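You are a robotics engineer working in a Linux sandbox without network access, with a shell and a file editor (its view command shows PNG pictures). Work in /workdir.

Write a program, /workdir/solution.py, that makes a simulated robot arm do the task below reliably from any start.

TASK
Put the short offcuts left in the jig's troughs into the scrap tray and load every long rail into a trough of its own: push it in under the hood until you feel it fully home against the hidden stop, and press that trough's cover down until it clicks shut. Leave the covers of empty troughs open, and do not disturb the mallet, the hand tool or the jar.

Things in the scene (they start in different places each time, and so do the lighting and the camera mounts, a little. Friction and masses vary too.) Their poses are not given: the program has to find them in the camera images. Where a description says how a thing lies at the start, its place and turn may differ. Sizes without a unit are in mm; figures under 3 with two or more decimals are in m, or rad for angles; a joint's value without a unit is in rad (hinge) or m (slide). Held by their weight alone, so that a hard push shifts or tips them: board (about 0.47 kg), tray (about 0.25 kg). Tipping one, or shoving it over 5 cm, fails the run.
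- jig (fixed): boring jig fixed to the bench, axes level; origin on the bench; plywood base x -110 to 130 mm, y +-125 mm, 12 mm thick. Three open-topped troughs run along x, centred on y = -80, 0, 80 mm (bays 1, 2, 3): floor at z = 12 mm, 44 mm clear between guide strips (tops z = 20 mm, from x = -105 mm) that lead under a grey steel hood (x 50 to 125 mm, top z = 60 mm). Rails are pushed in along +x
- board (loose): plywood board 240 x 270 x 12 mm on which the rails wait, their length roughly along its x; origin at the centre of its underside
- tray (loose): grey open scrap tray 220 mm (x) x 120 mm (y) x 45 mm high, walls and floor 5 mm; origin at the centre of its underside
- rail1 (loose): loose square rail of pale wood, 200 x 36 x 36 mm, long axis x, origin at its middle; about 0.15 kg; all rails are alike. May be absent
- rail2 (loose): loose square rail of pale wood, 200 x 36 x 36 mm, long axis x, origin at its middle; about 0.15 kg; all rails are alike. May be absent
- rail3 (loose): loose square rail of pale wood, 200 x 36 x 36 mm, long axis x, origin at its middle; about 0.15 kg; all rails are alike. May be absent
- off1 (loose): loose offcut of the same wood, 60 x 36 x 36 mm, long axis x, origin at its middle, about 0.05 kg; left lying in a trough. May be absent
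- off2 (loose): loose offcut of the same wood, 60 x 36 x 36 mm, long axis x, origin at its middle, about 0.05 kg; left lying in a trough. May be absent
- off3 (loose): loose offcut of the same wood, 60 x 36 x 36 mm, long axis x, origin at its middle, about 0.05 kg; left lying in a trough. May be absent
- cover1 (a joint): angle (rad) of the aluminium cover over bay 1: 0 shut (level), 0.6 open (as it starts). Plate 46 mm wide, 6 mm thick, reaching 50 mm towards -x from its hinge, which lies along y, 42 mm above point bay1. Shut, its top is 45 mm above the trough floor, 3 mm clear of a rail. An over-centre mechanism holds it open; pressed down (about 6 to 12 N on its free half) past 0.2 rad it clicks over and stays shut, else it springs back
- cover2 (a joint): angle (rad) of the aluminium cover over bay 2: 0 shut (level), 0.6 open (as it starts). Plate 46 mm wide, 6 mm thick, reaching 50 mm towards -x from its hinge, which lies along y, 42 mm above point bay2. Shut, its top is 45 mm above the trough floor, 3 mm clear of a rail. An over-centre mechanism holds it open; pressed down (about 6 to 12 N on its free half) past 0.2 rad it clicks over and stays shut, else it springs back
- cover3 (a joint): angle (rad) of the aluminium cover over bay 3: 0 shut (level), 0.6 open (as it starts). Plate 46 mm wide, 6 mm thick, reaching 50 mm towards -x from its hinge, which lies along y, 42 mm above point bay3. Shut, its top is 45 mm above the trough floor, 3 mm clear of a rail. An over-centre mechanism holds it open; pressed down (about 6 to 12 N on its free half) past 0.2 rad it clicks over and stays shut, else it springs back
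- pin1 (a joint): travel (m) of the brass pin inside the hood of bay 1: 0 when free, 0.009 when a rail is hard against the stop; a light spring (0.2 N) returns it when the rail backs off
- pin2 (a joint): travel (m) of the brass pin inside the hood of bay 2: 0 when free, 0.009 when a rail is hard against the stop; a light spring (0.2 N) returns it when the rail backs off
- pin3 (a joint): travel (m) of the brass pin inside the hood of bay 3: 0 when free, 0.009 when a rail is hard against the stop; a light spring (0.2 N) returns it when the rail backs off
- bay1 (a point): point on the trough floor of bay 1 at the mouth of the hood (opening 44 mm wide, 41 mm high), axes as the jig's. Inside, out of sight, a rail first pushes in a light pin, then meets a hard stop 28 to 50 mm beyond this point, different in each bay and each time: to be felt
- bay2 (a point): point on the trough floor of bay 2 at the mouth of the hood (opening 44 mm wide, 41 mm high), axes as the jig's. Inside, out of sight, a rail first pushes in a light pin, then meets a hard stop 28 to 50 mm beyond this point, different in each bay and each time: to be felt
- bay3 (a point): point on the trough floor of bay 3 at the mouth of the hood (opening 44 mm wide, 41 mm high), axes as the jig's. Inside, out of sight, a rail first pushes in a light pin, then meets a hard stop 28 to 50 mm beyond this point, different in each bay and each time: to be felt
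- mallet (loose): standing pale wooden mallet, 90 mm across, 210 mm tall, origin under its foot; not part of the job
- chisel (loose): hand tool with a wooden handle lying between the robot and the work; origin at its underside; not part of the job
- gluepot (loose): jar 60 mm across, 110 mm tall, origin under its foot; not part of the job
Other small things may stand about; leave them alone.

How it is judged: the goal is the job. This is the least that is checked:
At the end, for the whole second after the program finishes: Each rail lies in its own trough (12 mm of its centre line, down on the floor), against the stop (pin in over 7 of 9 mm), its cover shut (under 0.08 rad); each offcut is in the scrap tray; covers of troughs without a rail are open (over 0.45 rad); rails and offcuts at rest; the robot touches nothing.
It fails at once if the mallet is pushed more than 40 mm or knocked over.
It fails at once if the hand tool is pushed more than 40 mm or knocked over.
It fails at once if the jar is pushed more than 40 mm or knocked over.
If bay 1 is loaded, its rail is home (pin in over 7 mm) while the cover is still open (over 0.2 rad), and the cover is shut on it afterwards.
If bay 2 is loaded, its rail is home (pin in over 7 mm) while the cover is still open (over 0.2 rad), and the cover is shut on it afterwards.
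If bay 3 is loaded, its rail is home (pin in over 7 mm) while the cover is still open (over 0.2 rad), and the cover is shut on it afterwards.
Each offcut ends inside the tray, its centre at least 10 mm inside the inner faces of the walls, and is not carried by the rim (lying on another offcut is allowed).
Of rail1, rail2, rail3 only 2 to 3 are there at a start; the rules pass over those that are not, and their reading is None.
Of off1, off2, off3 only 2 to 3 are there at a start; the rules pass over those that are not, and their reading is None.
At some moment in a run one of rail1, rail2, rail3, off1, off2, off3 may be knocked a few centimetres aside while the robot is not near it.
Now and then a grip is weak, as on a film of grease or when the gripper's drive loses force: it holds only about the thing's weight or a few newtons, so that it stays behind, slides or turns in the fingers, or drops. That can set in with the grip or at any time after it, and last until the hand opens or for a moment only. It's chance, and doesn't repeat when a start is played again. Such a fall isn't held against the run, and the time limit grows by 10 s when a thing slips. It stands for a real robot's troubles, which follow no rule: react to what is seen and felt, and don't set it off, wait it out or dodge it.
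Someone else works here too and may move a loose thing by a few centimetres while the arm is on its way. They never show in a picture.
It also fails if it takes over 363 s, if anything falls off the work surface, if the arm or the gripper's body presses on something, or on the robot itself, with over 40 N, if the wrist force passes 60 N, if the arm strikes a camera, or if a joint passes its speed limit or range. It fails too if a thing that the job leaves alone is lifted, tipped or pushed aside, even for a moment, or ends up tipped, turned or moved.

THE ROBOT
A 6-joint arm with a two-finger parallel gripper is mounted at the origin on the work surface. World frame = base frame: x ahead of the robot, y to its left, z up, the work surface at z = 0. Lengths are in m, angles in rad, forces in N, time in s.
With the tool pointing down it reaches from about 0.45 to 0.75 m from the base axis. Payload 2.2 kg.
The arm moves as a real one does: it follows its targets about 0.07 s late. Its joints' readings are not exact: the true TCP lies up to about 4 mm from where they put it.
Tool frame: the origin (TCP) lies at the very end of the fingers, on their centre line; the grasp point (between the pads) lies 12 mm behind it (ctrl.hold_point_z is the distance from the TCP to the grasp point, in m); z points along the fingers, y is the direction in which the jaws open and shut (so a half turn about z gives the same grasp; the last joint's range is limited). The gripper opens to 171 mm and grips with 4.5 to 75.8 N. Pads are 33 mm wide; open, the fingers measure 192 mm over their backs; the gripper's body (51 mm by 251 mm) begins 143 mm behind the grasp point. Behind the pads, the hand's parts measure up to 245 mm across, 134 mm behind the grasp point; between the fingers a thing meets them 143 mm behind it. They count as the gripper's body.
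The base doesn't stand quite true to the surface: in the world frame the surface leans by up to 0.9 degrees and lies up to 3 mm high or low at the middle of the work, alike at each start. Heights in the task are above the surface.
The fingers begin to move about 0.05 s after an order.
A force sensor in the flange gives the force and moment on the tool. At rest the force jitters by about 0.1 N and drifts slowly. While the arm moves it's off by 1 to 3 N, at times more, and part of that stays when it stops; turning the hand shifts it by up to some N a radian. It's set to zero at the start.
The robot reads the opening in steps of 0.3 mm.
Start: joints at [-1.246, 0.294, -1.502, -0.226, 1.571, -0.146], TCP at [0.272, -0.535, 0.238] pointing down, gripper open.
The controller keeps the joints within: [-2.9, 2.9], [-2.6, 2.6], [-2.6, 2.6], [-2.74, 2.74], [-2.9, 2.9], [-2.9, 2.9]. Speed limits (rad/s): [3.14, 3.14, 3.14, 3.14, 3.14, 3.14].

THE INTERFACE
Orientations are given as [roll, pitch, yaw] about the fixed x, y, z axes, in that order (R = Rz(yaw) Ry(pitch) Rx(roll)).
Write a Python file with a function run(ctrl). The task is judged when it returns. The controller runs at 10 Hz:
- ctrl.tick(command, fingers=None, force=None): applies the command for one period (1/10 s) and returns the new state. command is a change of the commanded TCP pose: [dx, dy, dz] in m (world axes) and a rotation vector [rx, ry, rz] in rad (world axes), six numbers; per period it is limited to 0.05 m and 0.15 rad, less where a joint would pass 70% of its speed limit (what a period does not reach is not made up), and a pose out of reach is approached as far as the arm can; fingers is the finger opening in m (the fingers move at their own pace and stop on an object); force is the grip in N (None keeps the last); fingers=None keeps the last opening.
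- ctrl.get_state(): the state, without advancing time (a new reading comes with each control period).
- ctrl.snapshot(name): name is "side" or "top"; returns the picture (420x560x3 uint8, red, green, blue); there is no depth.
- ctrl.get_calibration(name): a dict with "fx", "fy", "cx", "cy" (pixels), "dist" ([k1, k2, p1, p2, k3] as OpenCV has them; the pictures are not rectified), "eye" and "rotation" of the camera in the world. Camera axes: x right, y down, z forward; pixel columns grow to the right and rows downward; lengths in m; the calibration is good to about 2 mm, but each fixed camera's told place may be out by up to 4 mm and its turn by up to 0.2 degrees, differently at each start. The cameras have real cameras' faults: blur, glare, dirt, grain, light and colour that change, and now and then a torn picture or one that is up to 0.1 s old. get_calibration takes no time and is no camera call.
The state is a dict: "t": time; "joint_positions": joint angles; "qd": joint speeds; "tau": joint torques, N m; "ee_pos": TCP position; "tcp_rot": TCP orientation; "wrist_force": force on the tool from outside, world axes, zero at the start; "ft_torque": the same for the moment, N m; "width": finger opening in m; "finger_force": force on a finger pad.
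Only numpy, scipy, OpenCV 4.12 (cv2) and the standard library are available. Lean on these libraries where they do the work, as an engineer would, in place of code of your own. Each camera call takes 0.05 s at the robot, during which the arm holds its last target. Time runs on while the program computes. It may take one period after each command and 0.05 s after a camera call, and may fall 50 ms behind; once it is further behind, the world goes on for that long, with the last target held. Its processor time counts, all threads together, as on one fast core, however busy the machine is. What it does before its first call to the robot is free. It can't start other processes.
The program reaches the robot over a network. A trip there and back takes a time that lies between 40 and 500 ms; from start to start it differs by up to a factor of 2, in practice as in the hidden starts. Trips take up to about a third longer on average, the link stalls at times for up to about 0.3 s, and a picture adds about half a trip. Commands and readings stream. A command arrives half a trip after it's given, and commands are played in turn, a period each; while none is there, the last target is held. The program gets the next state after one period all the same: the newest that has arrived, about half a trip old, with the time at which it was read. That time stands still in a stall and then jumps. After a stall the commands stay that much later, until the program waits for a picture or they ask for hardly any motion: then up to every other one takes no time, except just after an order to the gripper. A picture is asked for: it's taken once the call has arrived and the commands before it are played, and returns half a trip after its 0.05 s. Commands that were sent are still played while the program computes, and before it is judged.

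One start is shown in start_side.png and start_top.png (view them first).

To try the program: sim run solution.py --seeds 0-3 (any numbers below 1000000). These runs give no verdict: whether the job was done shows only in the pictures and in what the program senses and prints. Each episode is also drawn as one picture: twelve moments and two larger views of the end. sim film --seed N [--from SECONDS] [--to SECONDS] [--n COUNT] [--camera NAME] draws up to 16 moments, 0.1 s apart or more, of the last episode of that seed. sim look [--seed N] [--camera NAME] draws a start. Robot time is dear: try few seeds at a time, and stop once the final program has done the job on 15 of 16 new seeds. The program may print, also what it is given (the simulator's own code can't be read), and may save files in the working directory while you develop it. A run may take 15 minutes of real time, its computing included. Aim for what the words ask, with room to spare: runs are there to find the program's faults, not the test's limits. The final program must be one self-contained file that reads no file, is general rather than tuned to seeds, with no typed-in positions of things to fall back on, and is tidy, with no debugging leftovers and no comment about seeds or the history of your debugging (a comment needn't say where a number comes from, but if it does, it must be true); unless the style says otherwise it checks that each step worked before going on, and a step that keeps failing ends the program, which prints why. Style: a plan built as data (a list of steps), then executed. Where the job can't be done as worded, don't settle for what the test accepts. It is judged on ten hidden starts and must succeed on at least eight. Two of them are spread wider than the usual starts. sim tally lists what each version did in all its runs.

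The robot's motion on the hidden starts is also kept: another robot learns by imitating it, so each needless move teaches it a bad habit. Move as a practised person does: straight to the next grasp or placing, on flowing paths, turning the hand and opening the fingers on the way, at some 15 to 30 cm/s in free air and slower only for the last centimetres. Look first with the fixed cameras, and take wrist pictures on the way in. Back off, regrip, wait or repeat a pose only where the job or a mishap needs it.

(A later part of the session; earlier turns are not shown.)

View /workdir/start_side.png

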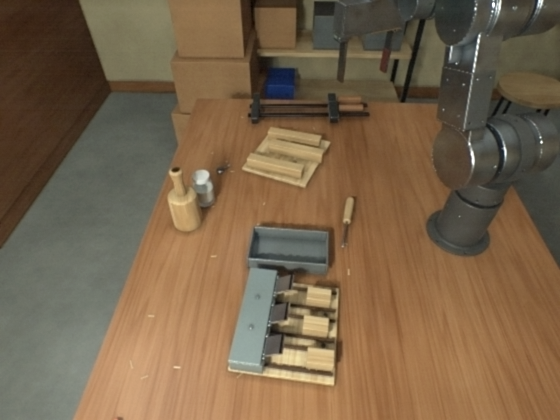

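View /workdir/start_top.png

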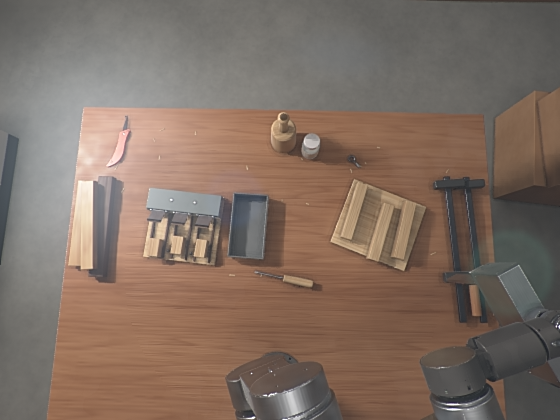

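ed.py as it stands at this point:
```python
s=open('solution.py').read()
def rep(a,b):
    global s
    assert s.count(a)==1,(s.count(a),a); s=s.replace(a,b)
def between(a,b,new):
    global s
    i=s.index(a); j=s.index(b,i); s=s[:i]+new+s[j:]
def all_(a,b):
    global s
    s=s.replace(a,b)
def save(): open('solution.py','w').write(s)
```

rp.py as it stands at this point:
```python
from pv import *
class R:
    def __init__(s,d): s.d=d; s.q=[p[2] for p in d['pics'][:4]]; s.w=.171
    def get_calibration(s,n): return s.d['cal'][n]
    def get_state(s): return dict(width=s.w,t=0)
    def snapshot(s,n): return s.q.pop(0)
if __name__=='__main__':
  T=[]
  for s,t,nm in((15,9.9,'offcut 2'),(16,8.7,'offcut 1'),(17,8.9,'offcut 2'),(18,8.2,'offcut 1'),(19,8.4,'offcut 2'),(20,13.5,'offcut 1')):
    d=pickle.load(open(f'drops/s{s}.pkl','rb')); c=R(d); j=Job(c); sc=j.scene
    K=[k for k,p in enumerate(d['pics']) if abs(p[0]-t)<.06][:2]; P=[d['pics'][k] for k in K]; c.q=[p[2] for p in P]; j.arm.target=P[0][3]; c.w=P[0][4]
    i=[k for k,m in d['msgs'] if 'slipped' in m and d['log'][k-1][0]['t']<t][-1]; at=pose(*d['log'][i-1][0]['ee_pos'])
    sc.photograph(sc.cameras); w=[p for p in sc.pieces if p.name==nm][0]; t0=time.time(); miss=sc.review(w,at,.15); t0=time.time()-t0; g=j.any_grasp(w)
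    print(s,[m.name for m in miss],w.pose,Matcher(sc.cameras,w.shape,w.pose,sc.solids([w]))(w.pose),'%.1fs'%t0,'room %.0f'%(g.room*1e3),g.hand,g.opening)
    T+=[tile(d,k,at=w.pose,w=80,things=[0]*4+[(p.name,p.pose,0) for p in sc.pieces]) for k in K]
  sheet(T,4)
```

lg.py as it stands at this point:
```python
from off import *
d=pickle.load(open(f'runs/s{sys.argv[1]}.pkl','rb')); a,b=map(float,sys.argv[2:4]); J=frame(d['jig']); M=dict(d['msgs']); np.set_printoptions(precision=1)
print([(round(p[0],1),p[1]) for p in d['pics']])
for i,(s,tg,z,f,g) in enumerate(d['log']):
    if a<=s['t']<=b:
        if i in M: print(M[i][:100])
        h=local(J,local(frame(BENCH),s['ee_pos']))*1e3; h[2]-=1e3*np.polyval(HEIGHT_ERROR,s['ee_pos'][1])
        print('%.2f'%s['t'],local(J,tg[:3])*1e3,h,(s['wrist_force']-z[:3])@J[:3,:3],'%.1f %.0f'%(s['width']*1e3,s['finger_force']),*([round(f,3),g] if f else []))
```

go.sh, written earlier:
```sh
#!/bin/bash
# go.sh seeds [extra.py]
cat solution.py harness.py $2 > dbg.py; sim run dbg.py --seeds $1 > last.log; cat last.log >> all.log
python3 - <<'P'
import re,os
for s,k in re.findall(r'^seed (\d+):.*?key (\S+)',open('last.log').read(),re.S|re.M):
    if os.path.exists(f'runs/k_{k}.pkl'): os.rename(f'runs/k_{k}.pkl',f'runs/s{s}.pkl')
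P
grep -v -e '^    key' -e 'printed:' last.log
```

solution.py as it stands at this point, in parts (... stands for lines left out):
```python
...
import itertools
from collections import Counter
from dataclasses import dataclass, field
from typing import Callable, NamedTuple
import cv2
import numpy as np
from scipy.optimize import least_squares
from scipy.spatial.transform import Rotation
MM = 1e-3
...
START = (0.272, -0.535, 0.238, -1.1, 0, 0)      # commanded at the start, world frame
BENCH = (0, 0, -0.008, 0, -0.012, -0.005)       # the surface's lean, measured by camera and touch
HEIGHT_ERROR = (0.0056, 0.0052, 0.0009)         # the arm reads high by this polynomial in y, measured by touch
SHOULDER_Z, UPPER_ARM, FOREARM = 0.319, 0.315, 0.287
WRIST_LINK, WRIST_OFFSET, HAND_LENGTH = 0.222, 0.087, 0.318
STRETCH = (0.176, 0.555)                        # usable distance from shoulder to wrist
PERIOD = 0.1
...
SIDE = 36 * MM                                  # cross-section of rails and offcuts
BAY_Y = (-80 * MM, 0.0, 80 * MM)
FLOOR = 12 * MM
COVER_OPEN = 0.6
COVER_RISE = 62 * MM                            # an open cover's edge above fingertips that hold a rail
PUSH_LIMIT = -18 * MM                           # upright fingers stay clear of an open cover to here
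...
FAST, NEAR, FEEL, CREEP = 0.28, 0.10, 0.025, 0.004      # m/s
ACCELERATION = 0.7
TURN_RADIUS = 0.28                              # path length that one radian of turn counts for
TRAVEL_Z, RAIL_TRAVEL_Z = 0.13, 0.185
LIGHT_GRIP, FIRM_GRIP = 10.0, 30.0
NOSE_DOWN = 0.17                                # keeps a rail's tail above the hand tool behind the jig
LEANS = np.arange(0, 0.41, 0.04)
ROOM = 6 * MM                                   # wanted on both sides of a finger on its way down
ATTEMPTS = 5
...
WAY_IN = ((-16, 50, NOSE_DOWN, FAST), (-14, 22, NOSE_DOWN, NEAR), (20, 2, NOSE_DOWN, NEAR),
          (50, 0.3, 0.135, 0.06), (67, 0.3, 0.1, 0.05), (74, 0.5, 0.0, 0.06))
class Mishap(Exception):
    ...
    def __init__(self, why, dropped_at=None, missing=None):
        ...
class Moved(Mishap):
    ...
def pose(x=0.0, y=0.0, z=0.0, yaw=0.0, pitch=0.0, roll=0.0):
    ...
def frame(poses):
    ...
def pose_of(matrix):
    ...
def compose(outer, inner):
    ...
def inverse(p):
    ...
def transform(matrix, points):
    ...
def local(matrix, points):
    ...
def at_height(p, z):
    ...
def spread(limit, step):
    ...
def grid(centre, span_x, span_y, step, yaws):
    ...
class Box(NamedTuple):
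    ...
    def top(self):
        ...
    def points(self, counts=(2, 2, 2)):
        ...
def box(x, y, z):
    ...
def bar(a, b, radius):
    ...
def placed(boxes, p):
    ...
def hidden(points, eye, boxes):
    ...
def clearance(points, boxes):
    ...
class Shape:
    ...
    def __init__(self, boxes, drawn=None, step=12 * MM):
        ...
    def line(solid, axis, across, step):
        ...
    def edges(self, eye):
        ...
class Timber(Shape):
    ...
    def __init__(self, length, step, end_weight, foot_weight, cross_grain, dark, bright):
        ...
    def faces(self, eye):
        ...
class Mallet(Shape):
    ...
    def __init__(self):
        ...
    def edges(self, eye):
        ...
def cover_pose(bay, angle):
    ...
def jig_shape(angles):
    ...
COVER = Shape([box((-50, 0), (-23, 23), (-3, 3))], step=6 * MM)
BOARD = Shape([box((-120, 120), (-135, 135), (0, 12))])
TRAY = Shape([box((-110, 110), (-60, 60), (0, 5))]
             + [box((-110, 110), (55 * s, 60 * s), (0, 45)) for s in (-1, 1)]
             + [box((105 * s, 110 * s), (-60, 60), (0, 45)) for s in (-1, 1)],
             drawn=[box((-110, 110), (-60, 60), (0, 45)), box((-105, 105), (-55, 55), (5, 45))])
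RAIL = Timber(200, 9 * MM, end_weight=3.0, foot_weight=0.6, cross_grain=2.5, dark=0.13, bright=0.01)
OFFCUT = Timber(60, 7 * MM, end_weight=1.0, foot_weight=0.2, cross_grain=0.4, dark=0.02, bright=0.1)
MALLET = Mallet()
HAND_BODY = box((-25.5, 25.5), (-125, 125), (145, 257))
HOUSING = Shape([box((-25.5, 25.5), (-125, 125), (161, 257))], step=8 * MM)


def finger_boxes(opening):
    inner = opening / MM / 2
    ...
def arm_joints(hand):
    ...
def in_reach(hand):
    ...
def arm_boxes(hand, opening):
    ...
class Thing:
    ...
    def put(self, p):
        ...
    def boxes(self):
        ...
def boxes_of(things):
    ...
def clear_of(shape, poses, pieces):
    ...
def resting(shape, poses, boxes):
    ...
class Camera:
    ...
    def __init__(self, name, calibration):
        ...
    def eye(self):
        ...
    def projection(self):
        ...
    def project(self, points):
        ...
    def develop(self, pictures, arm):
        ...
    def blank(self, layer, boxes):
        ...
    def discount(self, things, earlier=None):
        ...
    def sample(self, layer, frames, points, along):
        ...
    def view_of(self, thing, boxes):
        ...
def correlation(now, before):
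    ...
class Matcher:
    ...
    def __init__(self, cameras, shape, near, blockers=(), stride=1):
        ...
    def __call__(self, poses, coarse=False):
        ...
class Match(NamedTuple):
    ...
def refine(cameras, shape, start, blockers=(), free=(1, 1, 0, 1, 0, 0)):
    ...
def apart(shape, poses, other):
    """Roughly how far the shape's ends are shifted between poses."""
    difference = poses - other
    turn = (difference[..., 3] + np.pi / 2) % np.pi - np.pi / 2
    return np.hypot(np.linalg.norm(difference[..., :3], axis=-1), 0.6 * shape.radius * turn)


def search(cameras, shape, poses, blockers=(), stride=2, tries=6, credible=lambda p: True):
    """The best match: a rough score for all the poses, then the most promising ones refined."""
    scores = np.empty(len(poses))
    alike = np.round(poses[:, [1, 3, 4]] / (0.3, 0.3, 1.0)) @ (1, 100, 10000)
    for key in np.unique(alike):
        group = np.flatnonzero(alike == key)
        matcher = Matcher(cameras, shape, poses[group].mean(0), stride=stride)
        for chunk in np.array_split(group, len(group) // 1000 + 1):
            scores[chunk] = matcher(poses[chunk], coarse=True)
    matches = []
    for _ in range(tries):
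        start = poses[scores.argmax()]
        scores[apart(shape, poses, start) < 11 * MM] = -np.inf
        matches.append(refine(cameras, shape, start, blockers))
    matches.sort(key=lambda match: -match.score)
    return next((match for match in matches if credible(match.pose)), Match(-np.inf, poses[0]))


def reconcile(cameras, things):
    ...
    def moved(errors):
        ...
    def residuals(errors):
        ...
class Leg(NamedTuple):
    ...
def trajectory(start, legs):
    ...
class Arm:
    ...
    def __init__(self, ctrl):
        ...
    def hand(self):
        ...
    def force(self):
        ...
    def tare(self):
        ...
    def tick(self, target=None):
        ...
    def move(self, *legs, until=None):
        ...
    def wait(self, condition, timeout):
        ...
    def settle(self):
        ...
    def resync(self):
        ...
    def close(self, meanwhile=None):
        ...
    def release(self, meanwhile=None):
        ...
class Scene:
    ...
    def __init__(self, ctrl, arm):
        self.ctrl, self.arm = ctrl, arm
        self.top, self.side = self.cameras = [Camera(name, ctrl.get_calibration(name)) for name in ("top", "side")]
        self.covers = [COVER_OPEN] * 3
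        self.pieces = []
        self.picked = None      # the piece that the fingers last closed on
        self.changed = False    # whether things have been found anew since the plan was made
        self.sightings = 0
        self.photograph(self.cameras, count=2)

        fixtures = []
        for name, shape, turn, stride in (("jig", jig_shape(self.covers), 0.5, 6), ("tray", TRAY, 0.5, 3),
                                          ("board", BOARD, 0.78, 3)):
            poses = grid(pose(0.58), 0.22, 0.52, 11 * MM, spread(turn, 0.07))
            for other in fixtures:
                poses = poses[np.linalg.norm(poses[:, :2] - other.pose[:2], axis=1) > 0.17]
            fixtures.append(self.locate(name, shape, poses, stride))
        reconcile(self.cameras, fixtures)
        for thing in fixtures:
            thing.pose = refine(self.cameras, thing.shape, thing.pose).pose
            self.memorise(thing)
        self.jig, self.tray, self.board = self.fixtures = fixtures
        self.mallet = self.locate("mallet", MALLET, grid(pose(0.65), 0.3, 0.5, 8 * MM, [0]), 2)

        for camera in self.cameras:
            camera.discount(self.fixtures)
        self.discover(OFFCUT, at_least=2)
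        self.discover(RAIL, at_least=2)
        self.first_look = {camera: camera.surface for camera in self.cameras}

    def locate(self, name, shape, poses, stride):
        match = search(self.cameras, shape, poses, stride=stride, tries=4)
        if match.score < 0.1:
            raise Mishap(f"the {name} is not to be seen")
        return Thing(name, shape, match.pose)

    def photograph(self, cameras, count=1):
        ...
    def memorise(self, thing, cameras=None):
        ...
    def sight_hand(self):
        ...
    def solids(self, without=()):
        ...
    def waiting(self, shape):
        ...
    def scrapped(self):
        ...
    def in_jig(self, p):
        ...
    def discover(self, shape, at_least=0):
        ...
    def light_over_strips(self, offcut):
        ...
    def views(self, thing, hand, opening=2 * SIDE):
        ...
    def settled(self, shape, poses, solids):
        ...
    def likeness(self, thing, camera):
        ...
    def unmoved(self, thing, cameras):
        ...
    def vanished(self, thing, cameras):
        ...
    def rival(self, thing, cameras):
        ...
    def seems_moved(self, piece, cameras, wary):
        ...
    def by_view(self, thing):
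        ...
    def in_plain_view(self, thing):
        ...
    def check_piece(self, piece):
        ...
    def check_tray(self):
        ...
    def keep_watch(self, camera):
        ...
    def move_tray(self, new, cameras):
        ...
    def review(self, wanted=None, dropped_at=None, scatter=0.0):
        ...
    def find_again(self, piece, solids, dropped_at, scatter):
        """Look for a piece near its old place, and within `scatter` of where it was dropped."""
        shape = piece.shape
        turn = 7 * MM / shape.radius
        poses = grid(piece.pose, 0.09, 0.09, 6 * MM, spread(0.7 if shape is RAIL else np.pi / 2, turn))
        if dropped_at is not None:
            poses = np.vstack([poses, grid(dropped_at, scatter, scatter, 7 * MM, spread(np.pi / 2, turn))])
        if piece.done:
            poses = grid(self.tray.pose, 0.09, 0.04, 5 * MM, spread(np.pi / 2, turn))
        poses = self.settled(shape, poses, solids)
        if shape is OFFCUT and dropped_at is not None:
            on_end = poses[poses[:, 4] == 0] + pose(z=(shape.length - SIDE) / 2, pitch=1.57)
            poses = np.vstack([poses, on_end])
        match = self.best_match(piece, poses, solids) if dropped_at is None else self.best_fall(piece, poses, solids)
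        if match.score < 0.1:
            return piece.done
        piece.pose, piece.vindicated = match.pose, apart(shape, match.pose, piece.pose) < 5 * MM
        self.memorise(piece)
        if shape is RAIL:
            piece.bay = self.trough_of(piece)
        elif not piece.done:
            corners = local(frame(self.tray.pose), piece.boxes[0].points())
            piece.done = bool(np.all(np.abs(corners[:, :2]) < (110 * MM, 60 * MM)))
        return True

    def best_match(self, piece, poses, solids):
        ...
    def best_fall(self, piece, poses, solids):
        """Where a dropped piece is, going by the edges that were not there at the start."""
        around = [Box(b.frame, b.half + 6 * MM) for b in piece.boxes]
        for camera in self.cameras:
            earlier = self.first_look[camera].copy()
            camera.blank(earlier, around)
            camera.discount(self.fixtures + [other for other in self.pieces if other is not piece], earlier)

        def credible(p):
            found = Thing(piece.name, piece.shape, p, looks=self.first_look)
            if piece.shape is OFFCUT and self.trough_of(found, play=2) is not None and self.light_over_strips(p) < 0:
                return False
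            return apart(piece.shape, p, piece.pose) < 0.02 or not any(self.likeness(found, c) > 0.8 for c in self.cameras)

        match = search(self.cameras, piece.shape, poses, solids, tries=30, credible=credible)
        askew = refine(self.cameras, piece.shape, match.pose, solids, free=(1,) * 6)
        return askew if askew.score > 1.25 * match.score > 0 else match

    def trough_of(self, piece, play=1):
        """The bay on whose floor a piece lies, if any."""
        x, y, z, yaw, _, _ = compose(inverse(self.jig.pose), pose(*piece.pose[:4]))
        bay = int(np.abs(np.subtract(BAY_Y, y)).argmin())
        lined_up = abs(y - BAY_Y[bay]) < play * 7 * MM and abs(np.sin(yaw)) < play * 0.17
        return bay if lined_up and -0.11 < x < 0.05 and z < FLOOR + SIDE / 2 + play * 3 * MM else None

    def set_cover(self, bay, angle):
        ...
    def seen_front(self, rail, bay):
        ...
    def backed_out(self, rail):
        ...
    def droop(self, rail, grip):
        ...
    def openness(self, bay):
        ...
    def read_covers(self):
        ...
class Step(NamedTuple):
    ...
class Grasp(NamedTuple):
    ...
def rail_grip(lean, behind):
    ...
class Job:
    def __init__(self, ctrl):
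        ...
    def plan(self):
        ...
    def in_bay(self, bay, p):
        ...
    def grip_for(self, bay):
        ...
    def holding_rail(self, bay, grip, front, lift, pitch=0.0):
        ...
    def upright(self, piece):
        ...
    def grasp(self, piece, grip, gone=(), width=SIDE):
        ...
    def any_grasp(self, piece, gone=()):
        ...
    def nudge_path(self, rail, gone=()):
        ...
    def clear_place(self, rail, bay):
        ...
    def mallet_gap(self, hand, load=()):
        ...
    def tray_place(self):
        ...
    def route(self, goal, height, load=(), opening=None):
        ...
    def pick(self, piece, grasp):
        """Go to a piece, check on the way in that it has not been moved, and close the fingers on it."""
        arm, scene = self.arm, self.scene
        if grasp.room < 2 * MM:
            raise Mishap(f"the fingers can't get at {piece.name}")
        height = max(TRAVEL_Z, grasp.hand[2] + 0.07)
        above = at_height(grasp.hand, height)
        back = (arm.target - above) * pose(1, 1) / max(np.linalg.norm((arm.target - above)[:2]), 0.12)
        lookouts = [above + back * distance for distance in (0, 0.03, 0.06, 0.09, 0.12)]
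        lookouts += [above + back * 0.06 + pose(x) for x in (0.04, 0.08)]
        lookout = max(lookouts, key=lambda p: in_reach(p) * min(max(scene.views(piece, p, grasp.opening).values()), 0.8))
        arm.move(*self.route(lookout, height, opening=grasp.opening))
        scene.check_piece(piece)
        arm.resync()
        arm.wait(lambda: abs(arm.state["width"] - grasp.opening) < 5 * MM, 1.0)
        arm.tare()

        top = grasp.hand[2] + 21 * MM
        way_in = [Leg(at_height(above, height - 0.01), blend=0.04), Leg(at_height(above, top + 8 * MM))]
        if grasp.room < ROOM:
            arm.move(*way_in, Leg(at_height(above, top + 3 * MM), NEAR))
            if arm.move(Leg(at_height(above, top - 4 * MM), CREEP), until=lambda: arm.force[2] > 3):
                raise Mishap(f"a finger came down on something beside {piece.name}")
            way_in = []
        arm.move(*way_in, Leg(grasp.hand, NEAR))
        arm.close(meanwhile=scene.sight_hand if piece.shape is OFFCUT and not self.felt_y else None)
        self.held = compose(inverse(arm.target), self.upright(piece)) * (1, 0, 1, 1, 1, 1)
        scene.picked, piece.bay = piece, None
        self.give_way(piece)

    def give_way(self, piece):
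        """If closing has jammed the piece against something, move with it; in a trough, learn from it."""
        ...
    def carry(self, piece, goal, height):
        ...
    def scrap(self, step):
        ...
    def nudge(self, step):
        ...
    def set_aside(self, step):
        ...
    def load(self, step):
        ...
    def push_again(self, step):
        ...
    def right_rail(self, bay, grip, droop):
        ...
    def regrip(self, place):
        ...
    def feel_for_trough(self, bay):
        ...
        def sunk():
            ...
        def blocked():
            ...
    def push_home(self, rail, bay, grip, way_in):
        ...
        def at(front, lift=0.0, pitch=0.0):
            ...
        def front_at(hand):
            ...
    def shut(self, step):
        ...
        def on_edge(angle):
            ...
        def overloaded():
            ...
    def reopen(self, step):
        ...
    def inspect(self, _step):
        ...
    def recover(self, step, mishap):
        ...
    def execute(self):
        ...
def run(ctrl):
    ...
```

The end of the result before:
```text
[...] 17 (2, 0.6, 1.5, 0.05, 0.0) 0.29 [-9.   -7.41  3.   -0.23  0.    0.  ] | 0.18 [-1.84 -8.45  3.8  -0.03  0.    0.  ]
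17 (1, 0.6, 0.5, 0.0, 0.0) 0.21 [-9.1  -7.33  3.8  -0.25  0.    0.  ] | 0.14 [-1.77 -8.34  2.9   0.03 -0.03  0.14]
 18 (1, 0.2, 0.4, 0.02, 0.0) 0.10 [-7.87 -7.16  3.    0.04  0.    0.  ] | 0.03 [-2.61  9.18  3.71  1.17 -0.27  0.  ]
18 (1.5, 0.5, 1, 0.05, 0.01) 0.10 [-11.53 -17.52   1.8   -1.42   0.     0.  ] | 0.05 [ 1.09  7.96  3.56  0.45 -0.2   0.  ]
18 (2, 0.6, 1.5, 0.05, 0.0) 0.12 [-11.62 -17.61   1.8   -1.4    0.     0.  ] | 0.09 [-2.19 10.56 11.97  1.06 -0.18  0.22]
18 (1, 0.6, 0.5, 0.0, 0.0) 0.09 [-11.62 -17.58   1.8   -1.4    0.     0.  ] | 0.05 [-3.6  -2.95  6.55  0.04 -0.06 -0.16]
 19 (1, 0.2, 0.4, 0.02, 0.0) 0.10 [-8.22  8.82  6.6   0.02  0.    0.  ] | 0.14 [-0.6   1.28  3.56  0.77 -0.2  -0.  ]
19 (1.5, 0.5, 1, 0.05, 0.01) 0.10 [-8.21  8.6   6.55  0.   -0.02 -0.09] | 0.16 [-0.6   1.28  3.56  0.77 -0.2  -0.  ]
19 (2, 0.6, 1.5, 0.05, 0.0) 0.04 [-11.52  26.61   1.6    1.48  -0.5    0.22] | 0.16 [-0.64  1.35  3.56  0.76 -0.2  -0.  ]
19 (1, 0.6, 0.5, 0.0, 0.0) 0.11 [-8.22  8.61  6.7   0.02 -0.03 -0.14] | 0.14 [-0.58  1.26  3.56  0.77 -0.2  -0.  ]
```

```bash
cd /workdir; python3 - <<'E'
from ed import *
rep("MALLET = Mallet()","FALLEN_OFFCUT = Timber(60, 7 * MM, end_weight=1.1, foot_weight=0.6, cross_grain=0.5, dark=0.01, bright=0.0)\nMALLET = Mallet()")
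rep('''        match = search(self.cameras, piece.shape, poses, solids, tries=30, credible=credible)
        askew = refine(self.cameras, piece.shape,''','''        shape = FALLEN_OFFCUT if piece.shape is OFFCUT else RAIL
        match = search(self.cameras, shape, poses, solids, stride=1, tries=80, credible=credible)
        askew = refine(self.cameras, shape,''')
rep('''            if piece.shape is OFFCUT and self.trough_of(found, play=2) is not None and self.light_over_strips(p) < 0:
''','''            if any(apart(piece.shape, p, phantom) < 0.02 for phantom in self.phantoms):
                return False
            if piece.shape is OFFCUT and self.trough_of(found, play=2) is not None and self.light_over_strips(p) < 0.1:
''')
rep('''        self.sightings = 0
''','''        self.phantoms = []      # poses at which the fingers found nothing
        self.sightings = 0
''')
rep('''        arm.close(meanwhile=scene.sight_hand if piece.shape is OFFCUT and not self.felt_y else None)
''','''        try:
            arm.close(meanwhile=scene.sight_hand if piece.shape is OFFCUT and not self.felt_y else None)
        except Mishap:
            scene.phantoms.append(piece.pose)
            piece.put(piece.pose)
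            raise
''')
rep("if match.score < 0.1:\n            return piece.done","if match.score < 0.115:\n            return piece.done")
save()
E
python3 rp.py; cat > hang.py <<'E'
# first rail is taken with the hand tipped back, so that it hangs nose-down when carried;
# the last is pulled 3 mm back after its cover is shut; each rail's seating is re-measured
_pick=Job.pick; _h=[]
def _p2(s,piece,g):
    if piece.shape is RAIL and not _h:
        for a in (1.2,1.0,.8,.6,.45):
            h=compose(compose(g.hand,pose(z=.011)),compose(pose(pitch=-a),pose(z=-.011)))
            if in_reach(h) and in_reach(h+pose(-.03)): break
        _h.append(a); print('  !!hang',a); s.arm.move(*s.route(h,.14,opening=.06),Leg(h,NEAR)); s.arm.close()
        s.held=compose(inverse(g.hand),s.upright(piece)); s.scene.picked=piece; s.arm.grip=30
        s.arm.move(Leg(at_height(h,.185)),Leg(at_height(g.hand,.185),.15)); return
    _pick(s,piece,g)
Job.pick=_p2
_in=Job.inspect; _b2=[]
def _i2(s,step):
    if not _b2:
        _b2.append(1); a=s.arm
        for k,r in enumerate([p for p in s.scene.pieces if p.shape is RAIL][:2]):
            h=compose(s.upright(r),rail_grip(0,.045)); a.move(*s.route(h,.13,opening=.06),Leg(h,NEAR)); a.settle(); a.settle(); a.close(); a.settle(); a.tare(); h0=a.hand
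            if k==0:
                a.move(Leg(compose(h,pose(.007)),.005)); a.settle(); print('  !!gap %.1f'%(local(frame(h0),a.hand[:3])[0]*1e3),a.force.round(1))
            else:
                a.move(Leg(compose(h,pose(-.004)),.01)); a.settle(); print('  !!pulled %.1f'%(local(frame(h0),a.hand[:3])[0]*1e3))
            a.release()
    _in(s,step)
Job.inspect=_i2
E
./go.sh 1,2,14 hang.py
```

```text
15 [] [0.46 0.17 0.04 0.52 0.   0.  ] [0.36] 1.1s room 18 [0.46 0.17 0.03 0.52 0.   0.  ] 0.07200000000000001
16 ['offcut 1'] [ 0.4  -0.47  0.03 -0.02  0.    0.  ] [0.02] 1.2s room 18 [ 0.4  -0.46  0.03 -0.04  0.    0.  ] 0.07200000000000001
17 [] [ 0.48  0.14  0.04 -0.28  0.    0.  ] [0.26] 1.0s room 14 [ 0.48  0.14  0.03 -0.28  0.    0.  ] 0.066
18 [] [ 0.44 -0.28  0.05  0.4   1.57  0.  ] [0.12] 1.1s room 9 [ 0.44 -0.29  0.06  0.4   0.    0.  ] 0.054000000000000006
19 ['offcut 2'] [ 0.47 -0.23  0.03 -0.06  0.    0.  ] [0.03] 1.1s room 18 [ 0.47 -0.23  0.03 -0.13  0.    0.  ] 0.07200000000000001
20 [] [ 0.23 -0.21  0.02  1.27  0.    0.  ] [0.48] 1.3s room 18 [ 0.23 -0.21  0.02 -0.3   0.32  0.  ] 0.096
seed 1: stopped at 20.47 s: the arm or the gripper's body pressed on something with over 40 N (arm forearm on table_c0) (20.47 s, 1.18 s cpu)
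  peaks : {'wrist_N': 6.29, 'joint_speed': 0.68}
      ~ strip 1.00 strip 0.93 strip -1.08
    0.0 jig [ 0.51 -0.23  0.14] | tray [ 0.6   0.05 -0.03] | board [0.61 0.34 0.4 ] | mallet [ 0.81  0.09 -0.21]
    0.0 put offcut 2 in the tray  ~ hand [ 0.4 -2.7]
    10.7 put offcut 1 in the tray
    18.0 load rail 2 into bay 3
    18.0   !!hang 1.2
seed 2: stopped at 21.31 s: the arm or the gripper's body pressed on something with over 40 N (21.31 s, 1.25 s cpu)
  peaks : {'wrist_N': 13.17, 'joint_speed': 0.7}; upsets: ['tray was moved 19 mm at 4.8 s']
      ~ strip 0.82 strip 0.97 strip -1.52
    0.0 jig [ 0.51  0.29 -0.13] | tray [ 0.51  0.03 -0.01] | board [ 0.55 -0.21 -0.17] | mallet [0.76 0.03 0.17]
    0.0 put offcut 2 in the tray  ~ hand [-3.8 -1. ] tys -0.20 ADV ty[s] 0.27
    9.6   the tray has been moved: following it
    11.4 put offcut 1 in the tray  ~ r2s 0.72
    19.2 load rail 2 into bay 1
    19.2   !!hang 1.2
seed 14: stopped at 33.54 s: the arm or the gripper's body pressed on something with over 40 N (33.54 s, 1.34 s cpu)
  peaks : {'wrist_N': 14.23, 'joint_speed': 0.69}
      ~ strip 1.00 strip 0.96 strip 0.99
    0.0 jig [ 0.45 -0.35  0.12] | tray [ 0.65 -0.11  0.03] | board [ 0.63  0.16 -0.39] | mallet [0.83 0.09 0.08]
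    0.0 put offcut 1 in the tray  ~ hand [-0.6 -1.3]
    6.9   it slipped out of the fingers: planning anew  ~ c0.30 c0.31 c0.20
    7.9 put offcut 1 in the tray  ~ hand [-0.1 -0.4] o3s 0.52
    15.4 put offcut 3 in the tray  ~ hand [0.  0.3]
    23.4 put offcut 2 in the tray  ~ hand [ 0.1 -0.6]
    31.3 load rail 3 into bay 3
    31.3   !!hang 1.2
seed 1 drawn, picture: /workdir/pics/film_61_1.png
seed 2 drawn, picture: /workdir/pics/film_61_2.png
seed 14 drawn, picture: /workdir/pics/film_61_14.png
3 run
```

```bash
cd /workdir; python3 - <<'E'
from ed import *
rep('''def search(cameras, shape, poses, blockers=(), stride=2, tries=6, credible=lambda p: True):
    """The best match: a rough''','''def candidates(cameras, shape, poses, blockers=(), stride=2, tries=6):
    """Matches, the best first: a rough''')
rep('''    matches.sort(key=lambda match: -match.score)
    return next((match for match in matches if credible(match.pose)), Match(-np.inf, poses[0]))''','''    return sorted(matches, key=lambda match: -match.score)


def search(*args, **options):
    return candidates(*args, **options)[0]''')
between('''        match = search(self.cameras, shape, poses, solids, stride=1''','    def trough_of','''        level = [m for m in candidates(self.cameras, shape, poses, solids, stride=1, tries=80) if credible(m.pose)]
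        askew = [refine(self.cameras, shape, m.pose, solids, free=(1,) * 6) for m in level[:20]]
        matches = level + [Match(0.8 * m.score, m.pose) for m in askew if credible(m.pose)]
        return max(matches, key=lambda m: m.score, default=Match(0.0, piece.pose))

''')
save()
E
python3 rp.py; sed -i 's/(1.2,1.0,.8,.6,.45)/(.65,.45)/' hang.py; ./go.sh 1,2,14 hang.py
```

```text
15 [] [0.46 0.17 0.04 0.52 0.   0.  ] [0.36] 1.5s room 18 [0.46 0.17 0.03 0.52 0.   0.  ] 0.07200000000000001
16 ['offcut 1'] [ 0.4  -0.47  0.03 -0.02  0.    0.  ] [0.02] 1.6s room 18 [ 0.4  -0.46  0.03 -0.04  0.    0.  ] 0.07200000000000001
17 [] [ 0.48  0.14  0.04 -0.28  0.    0.  ] [0.26] 2.1s room 14 [ 0.48  0.14  0.03 -0.28  0.    0.  ] 0.066
18 [] [ 0.44 -0.28  0.05  0.4   1.57  0.  ] [0.12] 1.9s room 9 [ 0.44 -0.29  0.06  0.4   0.    0.  ] 0.054000000000000006
19 [] [ 0.52 -0.23  0.03  0.58 -0.14  0.05] [0.22] 1.4s room 8 [ 0.5  -0.24  0.03  0.58 -0.16  0.  ] 0.063
20 [] [ 0.23 -0.21  0.02  1.27  0.    0.  ] [0.48] 1.8s room 18 [ 0.23 -0.21  0.02 -0.3   0.32  0.  ] 0.096
seed 1: ran (62.91 s, 1.43 s cpu)
  peaks : {'wrist_N': 22.24, 'joint_speed': 0.49}; upsets: ['off2 knocked at 42.7 s']
      ~ strip 1.00 strip 0.93 strip -1.08
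    0.0 jig [ 0.51 -0.23  0.14] | tray [ 0.6   0.05 -0.03] | board [0.61 0.34 0.4 ] | mallet [ 0.81  0.09 -0.21]
    0.0 put offcut 2 in the tray  ~ hand [ 0.4 -1.9]
    10.7 put offcut 1 in the tray
    18.1 load rail 2 into bay 3
    18.1   !!hang 0.65
    25.6   the rail hangs 41 degrees down: righting it on the trough floor
    32.9     #home 99 felt_y -3.7 lean 0.00
    35.2 load rail 1 into bay 2
    47.0     #home 80 felt_y -3.7 lean 0.00
    49.5 look the work over
    54.3   !!gap 2.9 [-13.4   5.6  10.8]
    58.7   !!pulled -3.1  ~ c0.10 c-0.24 c-0.13 back 0 back 0
    59.9 done
seed 2: ran (62.49 s, 1.35 s cpu)
  peaks : {'wrist_N': 22.98, 'joint_speed': 0.57}; upsets: ['tray was moved 19 mm at 4.7 s', 'off3 knocked at 56.8 s']
      ~ strip 0.82 strip 0.97 strip -1.52
    0.0 jig [ 0.51  0.29 -0.13] | tray [ 0.51  0.03 -0.01] | board [ 0.55 -0.21 -0.17] | mallet [0.76 0.03 0.17]
    0.0 put offcut 2 in the tray  ~ hand [-3.8 -1. ] tys -0.19 ADV ty[s] 0.28
    9.1   the tray has been moved: following it
    11.0 put offcut 1 in the tray  ~ hand [-0.3 -1.4] r2s 0.66
    18.8 load rail 2 into bay 1
    18.8   !!hang 0.65
    26.3   the rail hangs 39 degrees down: righting it on the trough floor
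    32.6     #home 99 felt_y 0.0 lean 0.00
    34.9 load rail 1 into bay 2
    47.2     #home 93 felt_y 0.0 lean 0.00
    49.4 look the work over
    54.2   !!gap 6.7 [-1.2 -0.4 -0.8]
    58.5   !!pulled -3.0  ~ c-0.18 c-0.23 c0.38 back 0 back 0
    59.7 done
seed 14: ran (85.93 s, 1.23 s cpu)
  peaks : {'wrist_N': 19.75, 'joint_speed': 0.5}; upsets: ['off2 knocked at 50.7 s']
      ~ strip 1.00 strip 0.96 strip 0.99
    0.0 jig [ 0.45 -0.35  0.12] | tray [ 0.65 -0.11  0.03] | board [ 0.63  0.16 -0.39] | mallet [0.83 0.09 0.08]
    0.0 put offcut 1 in the tray  ~ hand [-0.8 -1.3] o3s 0.52
    10.2 put offcut 3 in the tray  ~ hand [0.  0.2]
    17.9 put offcut 2 in the tray  ~ hand [ 0.2 -0.8]
    25.9 load rail 3 into bay 3
    25.9   !!hang 0.65
    33.7   the rail hangs 39 degrees down: righting it on the trough floor
    39.7     #home 84 felt_y 0.0 lean 0.00
    42.2 load rail 1 into bay 2
    54.4     #home 93 felt_y 0.0 lean 0.00
    56.9 load rail 2 into bay 1
    70.3     #home 89 felt_y 0.0 lean 0.00
    72.6 look the work over
    77.4   !!gap 2.7 [-12.8   5.1  11.7]
    81.9   !!pulled -3.2  ~ c-0.24 c-0.19 c-0.12 back 0 back 0 back 0
    83.1 done
seed 1 drawn, picture: /workdir/pics/film_64_1.png
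seed 2 drawn, picture: /workdir/pics/film_64_2.png
seed 14 drawn, picture: /workdir/pics/film_64_14.png
3 run
/workdir/solution.py:446: RuntimeWarning: Mean of empty slice.
  return np.where((shared.mean((1, 2)) > 0.4) & (np.maximum(aa, bb) > 0.05), ab / np.sqrt(aa * bb), np.nan)
numpy/_core/_methods.py:136: RuntimeWarning: invalid value encountered in divide
  ret = um.true_divide(
```

```bash
cd /workdir; python3 lg.py 14 38.8 40.6|tail -n+2; python3 lg.py 14 75 77.5|tail -n+2; echo; python3 lg.py 2 31.7 33.4|tail -n+2; python3 lg.py 2 51.8 54.3|tail -n+2; python3 lg.py 1 52.3 54.3|tail -n+2
```

```text
38.83 [-49.4  80.   28.5] [-53.2  77.7  31.1] [-4.1  0.6 12.4] 36.0 10
38.91 [-46.9  80.   28.5] [-51.7  77.2  31.1] [-4.5  0.3 10.5] 36.0 10
39.02 [-44.5  80.   28.4] [-48.5  77.3  31.1] [-3.3 -1.6  8. ] 36.0 10
39.12 [-42.   80.   28.4] [-46.1  77.3  31. ] [-5.6  1.6 12.9] 36.0 10
39.20 [-39.5  80.   28.4] [-45.6  77.2  30.6] [-10.4   3.7  16.4] 36.0 10
39.27 [-37.   80.   28.4] [-44.8  77.3  30.2] [-12.1   3.4  15.5] 36.0 10
39.38 [-37.   80.   28.4] [-43.5  77.3  29.6] [-13.3   2.4  13.4] 36.0 10
39.52 [-37.   80.   28.4] [-41.5  77.3  28.9] [-14.4   2.3  12.2] 36.0 10
39.62 [-37.   80.   28.4] [-41.4  77.3  28.8] [-14.9   2.4  12.8] 36.0 10
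39.68 [-37.   80.   28.4] [-41.4  77.3  28.8] [-14.8   2.7  13. ] 36.0 10 0.049 10.0
shut cover 3
40.17 [-37.   80.   28.4] [-36.5  79.9  29.4] [-1.  -0.6  1.2] 48.7 0
40.27 [-37.   80.   31.6] [-36.5  80.   29.3] [-0.4 -0.3  1.5] 49.0 0
40.38 [-37.  80.  41.] [-37.6  81.4  29.4] [-1.1 -0.2 -0.4] 49.0 0 0.014 10.0
40.48 [-37.   80.   56.7] [-38.3  82.1  34.5] [-2.  -0.  -0.4] 49.0 0
40.56 [-37.   80.   77.4] [-37.3  81.   43.9] [-0.  -0.5  0.2] 47.4 0
75.03 [-51.7  -0.   28. ] [-51.2  -0.5  29.8] [0.  1.5 0.4] 59.8 0
75.12 [-51.7  -0.   28. ] [-51.3  -0.3  29.6] [0.4 1.4 0.8] 59.8 0 0.018 10.0
75.23 [-51.7  -0.   28. ] [-51.3  -0.2  29.5] [0.2 1.6 0.9] 59.8 0
75.33 [-51.7  -0.   28. ] [-51.5  -0.   29.2] [0.4 1.4 1. ] 58.5 0
75.41 [-51.7  -0.   28. ] [-51.5   0.1  29. ] [0.4 1.2 0.7] 51.3 0
75.53 [-51.7  -0.   28. ] [-51.6   0.2  28.8] [1.2 0.9 0.4] 36.0 9
75.62 [-51.7  -0.   28. ] [-51.6   0.2  28.8] [0.3 1.8 1.4] 36.0 10
75.73 [-51.7  -0.   28. ] [-51.6   0.2  28.8] [0.1 1.9 1.7] 36.0 10
75.82 [-51.7  -0.   28. ] [-51.6   0.2  28.8] [-0.2  0.   0.6] 36.0 10
75.92 [-51.4   0.   28. ] [-51.6   0.2  28.8] [-0.1  0.4  0.7] 36.0 10
76.03 [-50.9  -0.   28. ] [-51.6   0.2  28.8] [-0.2  0.4  1.6] 36.0 10
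76.13 [-50.4  -0.   28. ] [-51.5   0.1  28.8] [-1.2  0.4  2.9] 36.0 10
76.22 [-50.  -0.  28.] [-51.1   0.1  28.8] [-1.2  0.2  1.7] 36.0 10
76.33 [-49.5  -0.   28. ] [-50.5   0.   28.8] [-2.4  0.8  4. ] 36.0 10
76.43 [-49.  -0.  28.] [-50.5  -0.1  28.8] [-5.3  2.6  7. ] 36.0 10
76.53 [-48.5  -0.   28. ] [-50.5  -0.3  28.8] [-6.6  3.5  8.7] 36.0 10
76.60 [-48.   0.  28.] [-50.5  -0.4  28.7] [-8.   4.   9.9] 36.0 10
76.72 [-47.5   0.   28. ] [-50.4  -0.5  28.7] [-9.8  4.8 11.4] 36.0 10
76.83 [-47.  -0.  28.] [-50.3  -0.6  28.6] [-12.    6.2  13.9] 36.0 10
76.92 [-46.5  -0.   28. ] [-50.2  -0.7  28.5] [-12.    6.2  13.6] 36.0 10
77.03 [-46.  -0.  28.] [-50.   -0.7  28.4] [-11.9   5.4  12.4] 36.0 10
77.12 [-45.5  -0.   28. ] [-49.8  -0.7  28.3] [-12.1   5.8  12.3] 36.0 10
77.23 [-45.1  -0.   28. ] [-49.5  -0.7  28.2] [-12.6   5.4  11.9] 36.0 10
77.28 [-44.7  -0.   28. ] [-49.3  -0.7  28.1] [-12.9   5.3  12.4] 36.0 10
77.43 [-44.7  -0.   28. ] [-49.   -0.7  28. ] [-12.8   5.1  11.7] 36.0 10

31.74 [-42.  -80.   28.4] [-44.9 -78.6  31. ] [-2.3 -0.9  8.5] 36.0 10
31.81 [-39.5 -80.   28.4] [-43.2 -78.6  31. ] [-2.6 -0.9  8.6] 36.0 10
31.93 [-37.  -80.   28.4] [-40.1 -78.6  31. ] [-3.2 -0.8  8.4] 36.0 10
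32.03 [-34.5 -80.   28.4] [-37.6 -78.6  31. ] [-3.9 -0.4  8.8] 36.0 10
32.13 [-32.  -80.   28.4] [-35.1 -78.6  31. ] [-3.6 -1.   8.9] 36.0 10
32.23 [-29.6 -80.   28.4] [-32.6 -78.6  31. ] [-3.5 -0.8  9.8] 36.0 10
32.33 [-27.1 -80.   28.3] [-30.7 -78.6  30.8] [-9.7 -2.2 15.8] 36.0 10
32.44 [-24.6 -80.   28.3] [-29.2 -78.6  30. ] [-12.1  -2.1  14.8] 36.0 10
32.48 [-24.6 -80.   28.3] [-28.7 -78.6  29.8] [-12.5  -2.3  14.8] 36.0 10
32.65 [-24.6 -80.   28.3] [-26.1 -78.5  28.8] [-13.5  -2.3  12.8] 36.0 10 0.049 10.0
shut cover 1
33.08 [-24.6 -80.   28.3] [-23.8 -79.4  29.6] [-0.2  0.5  2.5] 48.7 0
33.18 [-24.6 -80.   31.6] [-23.9 -79.6  29.5] [-0.5  0.7  2. ] 49.0 0
33.27 [-24.6 -80.   41.4] [-25.3 -80.3  30. ] [-0.7  0.   0.4] 49.0 0 0.014 10.0
33.39 [-24.6 -80.   57.6] [-26.5 -80.9  36.5] [-0.6  0.5 -0.6] 49.0 0
51.89 [-51.9   0.   28. ] [-51.5   0.5  29.3] [-0.9  0.7  1.7] 59.8 0 0.018 10.0
51.99 [-51.9   0.   28. ] [-51.5   0.4  29.3] [-0.6  0.6  1.7] 59.8 0
52.09 [-51.9   0.   28. ] [-51.6   0.4  29.2] [-0.4  1.   1.9] 56.6 0
52.19 [-51.9   0.   28. ] [-51.7   0.3  29. ] [-0.3  1.   1.8] 45.1 0
52.30 [-51.9   0.   28. ] [-51.8   0.4  28.9] [-1.1  0.8  2.2] 36.0 10
52.39 [-51.9   0.   28. ] [-51.8   0.4  28.9] [-1.5  0.7  2.8] 36.0 10
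52.48 [-51.9   0.   28. ] [-51.8   0.4  28.9] [-1.1  1.   2.4] 36.0 10
52.58 [-51.9   0.   28. ] [-51.8   0.4  28.9] [-0.1  0.  -0.2] 36.0 10
52.69 [-51.6  -0.   28. ] [-51.8   0.4  28.8] [ 0.2 -0.4  0.1] 36.0 10
52.79 [-51.1  -0.   28. ] [-51.8   0.4  28.8] [ 0.3 -0.   0.4] 36.0 10
52.88 [-50.6   0.   28. ] [-51.7   0.3  28.6] [0.1 0.1 0.2] 36.0 10
52.98 [-50.1   0.   28. ] [-51.3   0.3  28.5] [-0.1 -0.  -0.3] 36.0 10
53.09 [-49.7   0.   28. ] [-50.8   0.3  28.4] [-0.4  0.2 -0.8] 36.0 10
53.19 [-49.2   0.   28. ] [-50.2   0.2  28.5] [-0.7  0.2 -0.9] 36.0 10
53.30 [-48.7  -0.   28. ] [-49.5   0.2  28.5] [-1.2 -0.1 -1.2] 36.0 10
53.38 [-48.2   0.   28. ] [-49.1   0.2  28.6] [-1.   0.3 -1.2] 36.0 10
53.46 [-47.7   0.   28. ] [-48.6   0.2  28.7] [-1.1  0.3 -1.7] 36.0 10
53.58 [-47.2  -0.   28. ] [-47.9   0.2  28.7] [-1.1  0.3 -1.5] 36.0 10
53.69 [-46.7  -0.   28. ] [-47.4   0.2  28.7] [-1.1  0.5 -0.9] 36.0 10
53.79 [-46.2   0.   28. ] [-46.8   0.2  28.7] [-0.8  0.4 -1.4] 36.0 10
53.89 [-45.7   0.   28. ] [-46.4   0.2  28.7] [-0.8  0.1 -1.1] 36.0 10
53.99 [-45.2  -0.   28. ] [-45.9   0.2  28.8] [-1.2 -0.1 -0.7] 36.0 10
54.09 [-44.9  -0.   28. ] [-45.4   0.2  28.7] [-1.1 -0.1 -0.8] 36.0 10
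54.16 [-44.9  -0.   28. ] [-45.1   0.2  28.7] [-1.2 -0.4 -0.8] 36.0 10
  !!gap 6.7 [-1.2 -0.4 -0.8]
54.27 [-44.9  -0.   28. ] [-44.8   0.2  28.7] [-1.2 -0.  -0.8] 36.0 10 0.049 10.0
52.38 [-64.9  -3.7  28. ] [-64.7  -3.7  29. ] [-0.8 -1.3  3.4] 36.0 10
52.48 [-64.9  -3.7  28. ] [-64.7  -3.7  29. ] [-1.8 -1.1  4.5] 36.0 10
52.58 [-64.9  -3.7  28. ] [-64.7  -3.7  29. ] [-2.1 -0.7  5.3] 36.0 10
52.65 [-64.9  -3.7  28. ] [-64.7  -3.7  28.9] [-0.5  0.2  0.5] 36.0 10
52.77 [-64.6  -3.7  28. ] [-64.7  -3.7  29. ] [-0.4  0.4  1.1] 36.0 10
52.87 [-64.1  -3.7  28. ] [-64.7  -3.7  28.9] [-1.2  0.8  2.4] 36.0 10
52.98 [-63.6  -3.7  28. ] [-64.7  -3.8  28.9] [-3.   1.2  5.9] 36.0 10
53.08 [-63.1  -3.7  28. ] [-64.6  -3.8  28.9] [-7.1  4.2 10.4] 36.0 10
53.17 [-62.7  -3.7  28. ] [-64.5  -3.8  28.9] [-9.6  5.7 13.7] 36.0 10
53.27 [-62.2  -3.7  28. ] [-64.4  -3.9  28.7] [-9.8  6.  13.4] 36.0 10
53.38 [-61.7  -3.7  28. ] [-64.1  -3.8  28.6] [-10.7   5.7  13.3] 36.0 10
53.46 [-61.2  -3.7  28. ] [-63.9  -3.9  28.5] [-11.    6.1  13.4] 36.0 10
53.57 [-60.7  -3.7  28. ] [-63.7  -3.8  28.3] [-11.1   6.1  12.9] 36.0 10
53.67 [-60.2  -3.7  28. ] [-63.4  -3.8  28.2] [-11.9   5.5  12.8] 36.0 10
53.74 [-59.7  -3.7  28. ] [-63.2  -3.8  28.1] [-12.7   6.   13. ] 36.0 10
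53.78 [-59.2  -3.7  28. ] [-63.1  -3.8  28. ] [-11.9   5.6  12. ] 36.0 10
53.98 [-58.7  -3.7  28. ] [-62.6  -3.9  27.8] [-12.3   5.5  11.5] 36.0 10
54.08 [-58.2  -3.7  28. ] [-62.4  -3.8  27.7] [-13.2   5.2  11.8] 36.0 10
54.17 [-57.9  -3.7  28. ] [-62.1  -3.8  27.5] [-13.6   5.6  11.8] 36.0 10
54.27 [-57.9  -3.7  28. ] [-61.8  -3.8  27.4] [-13.4   5.6  10.8] 36.0 10
```

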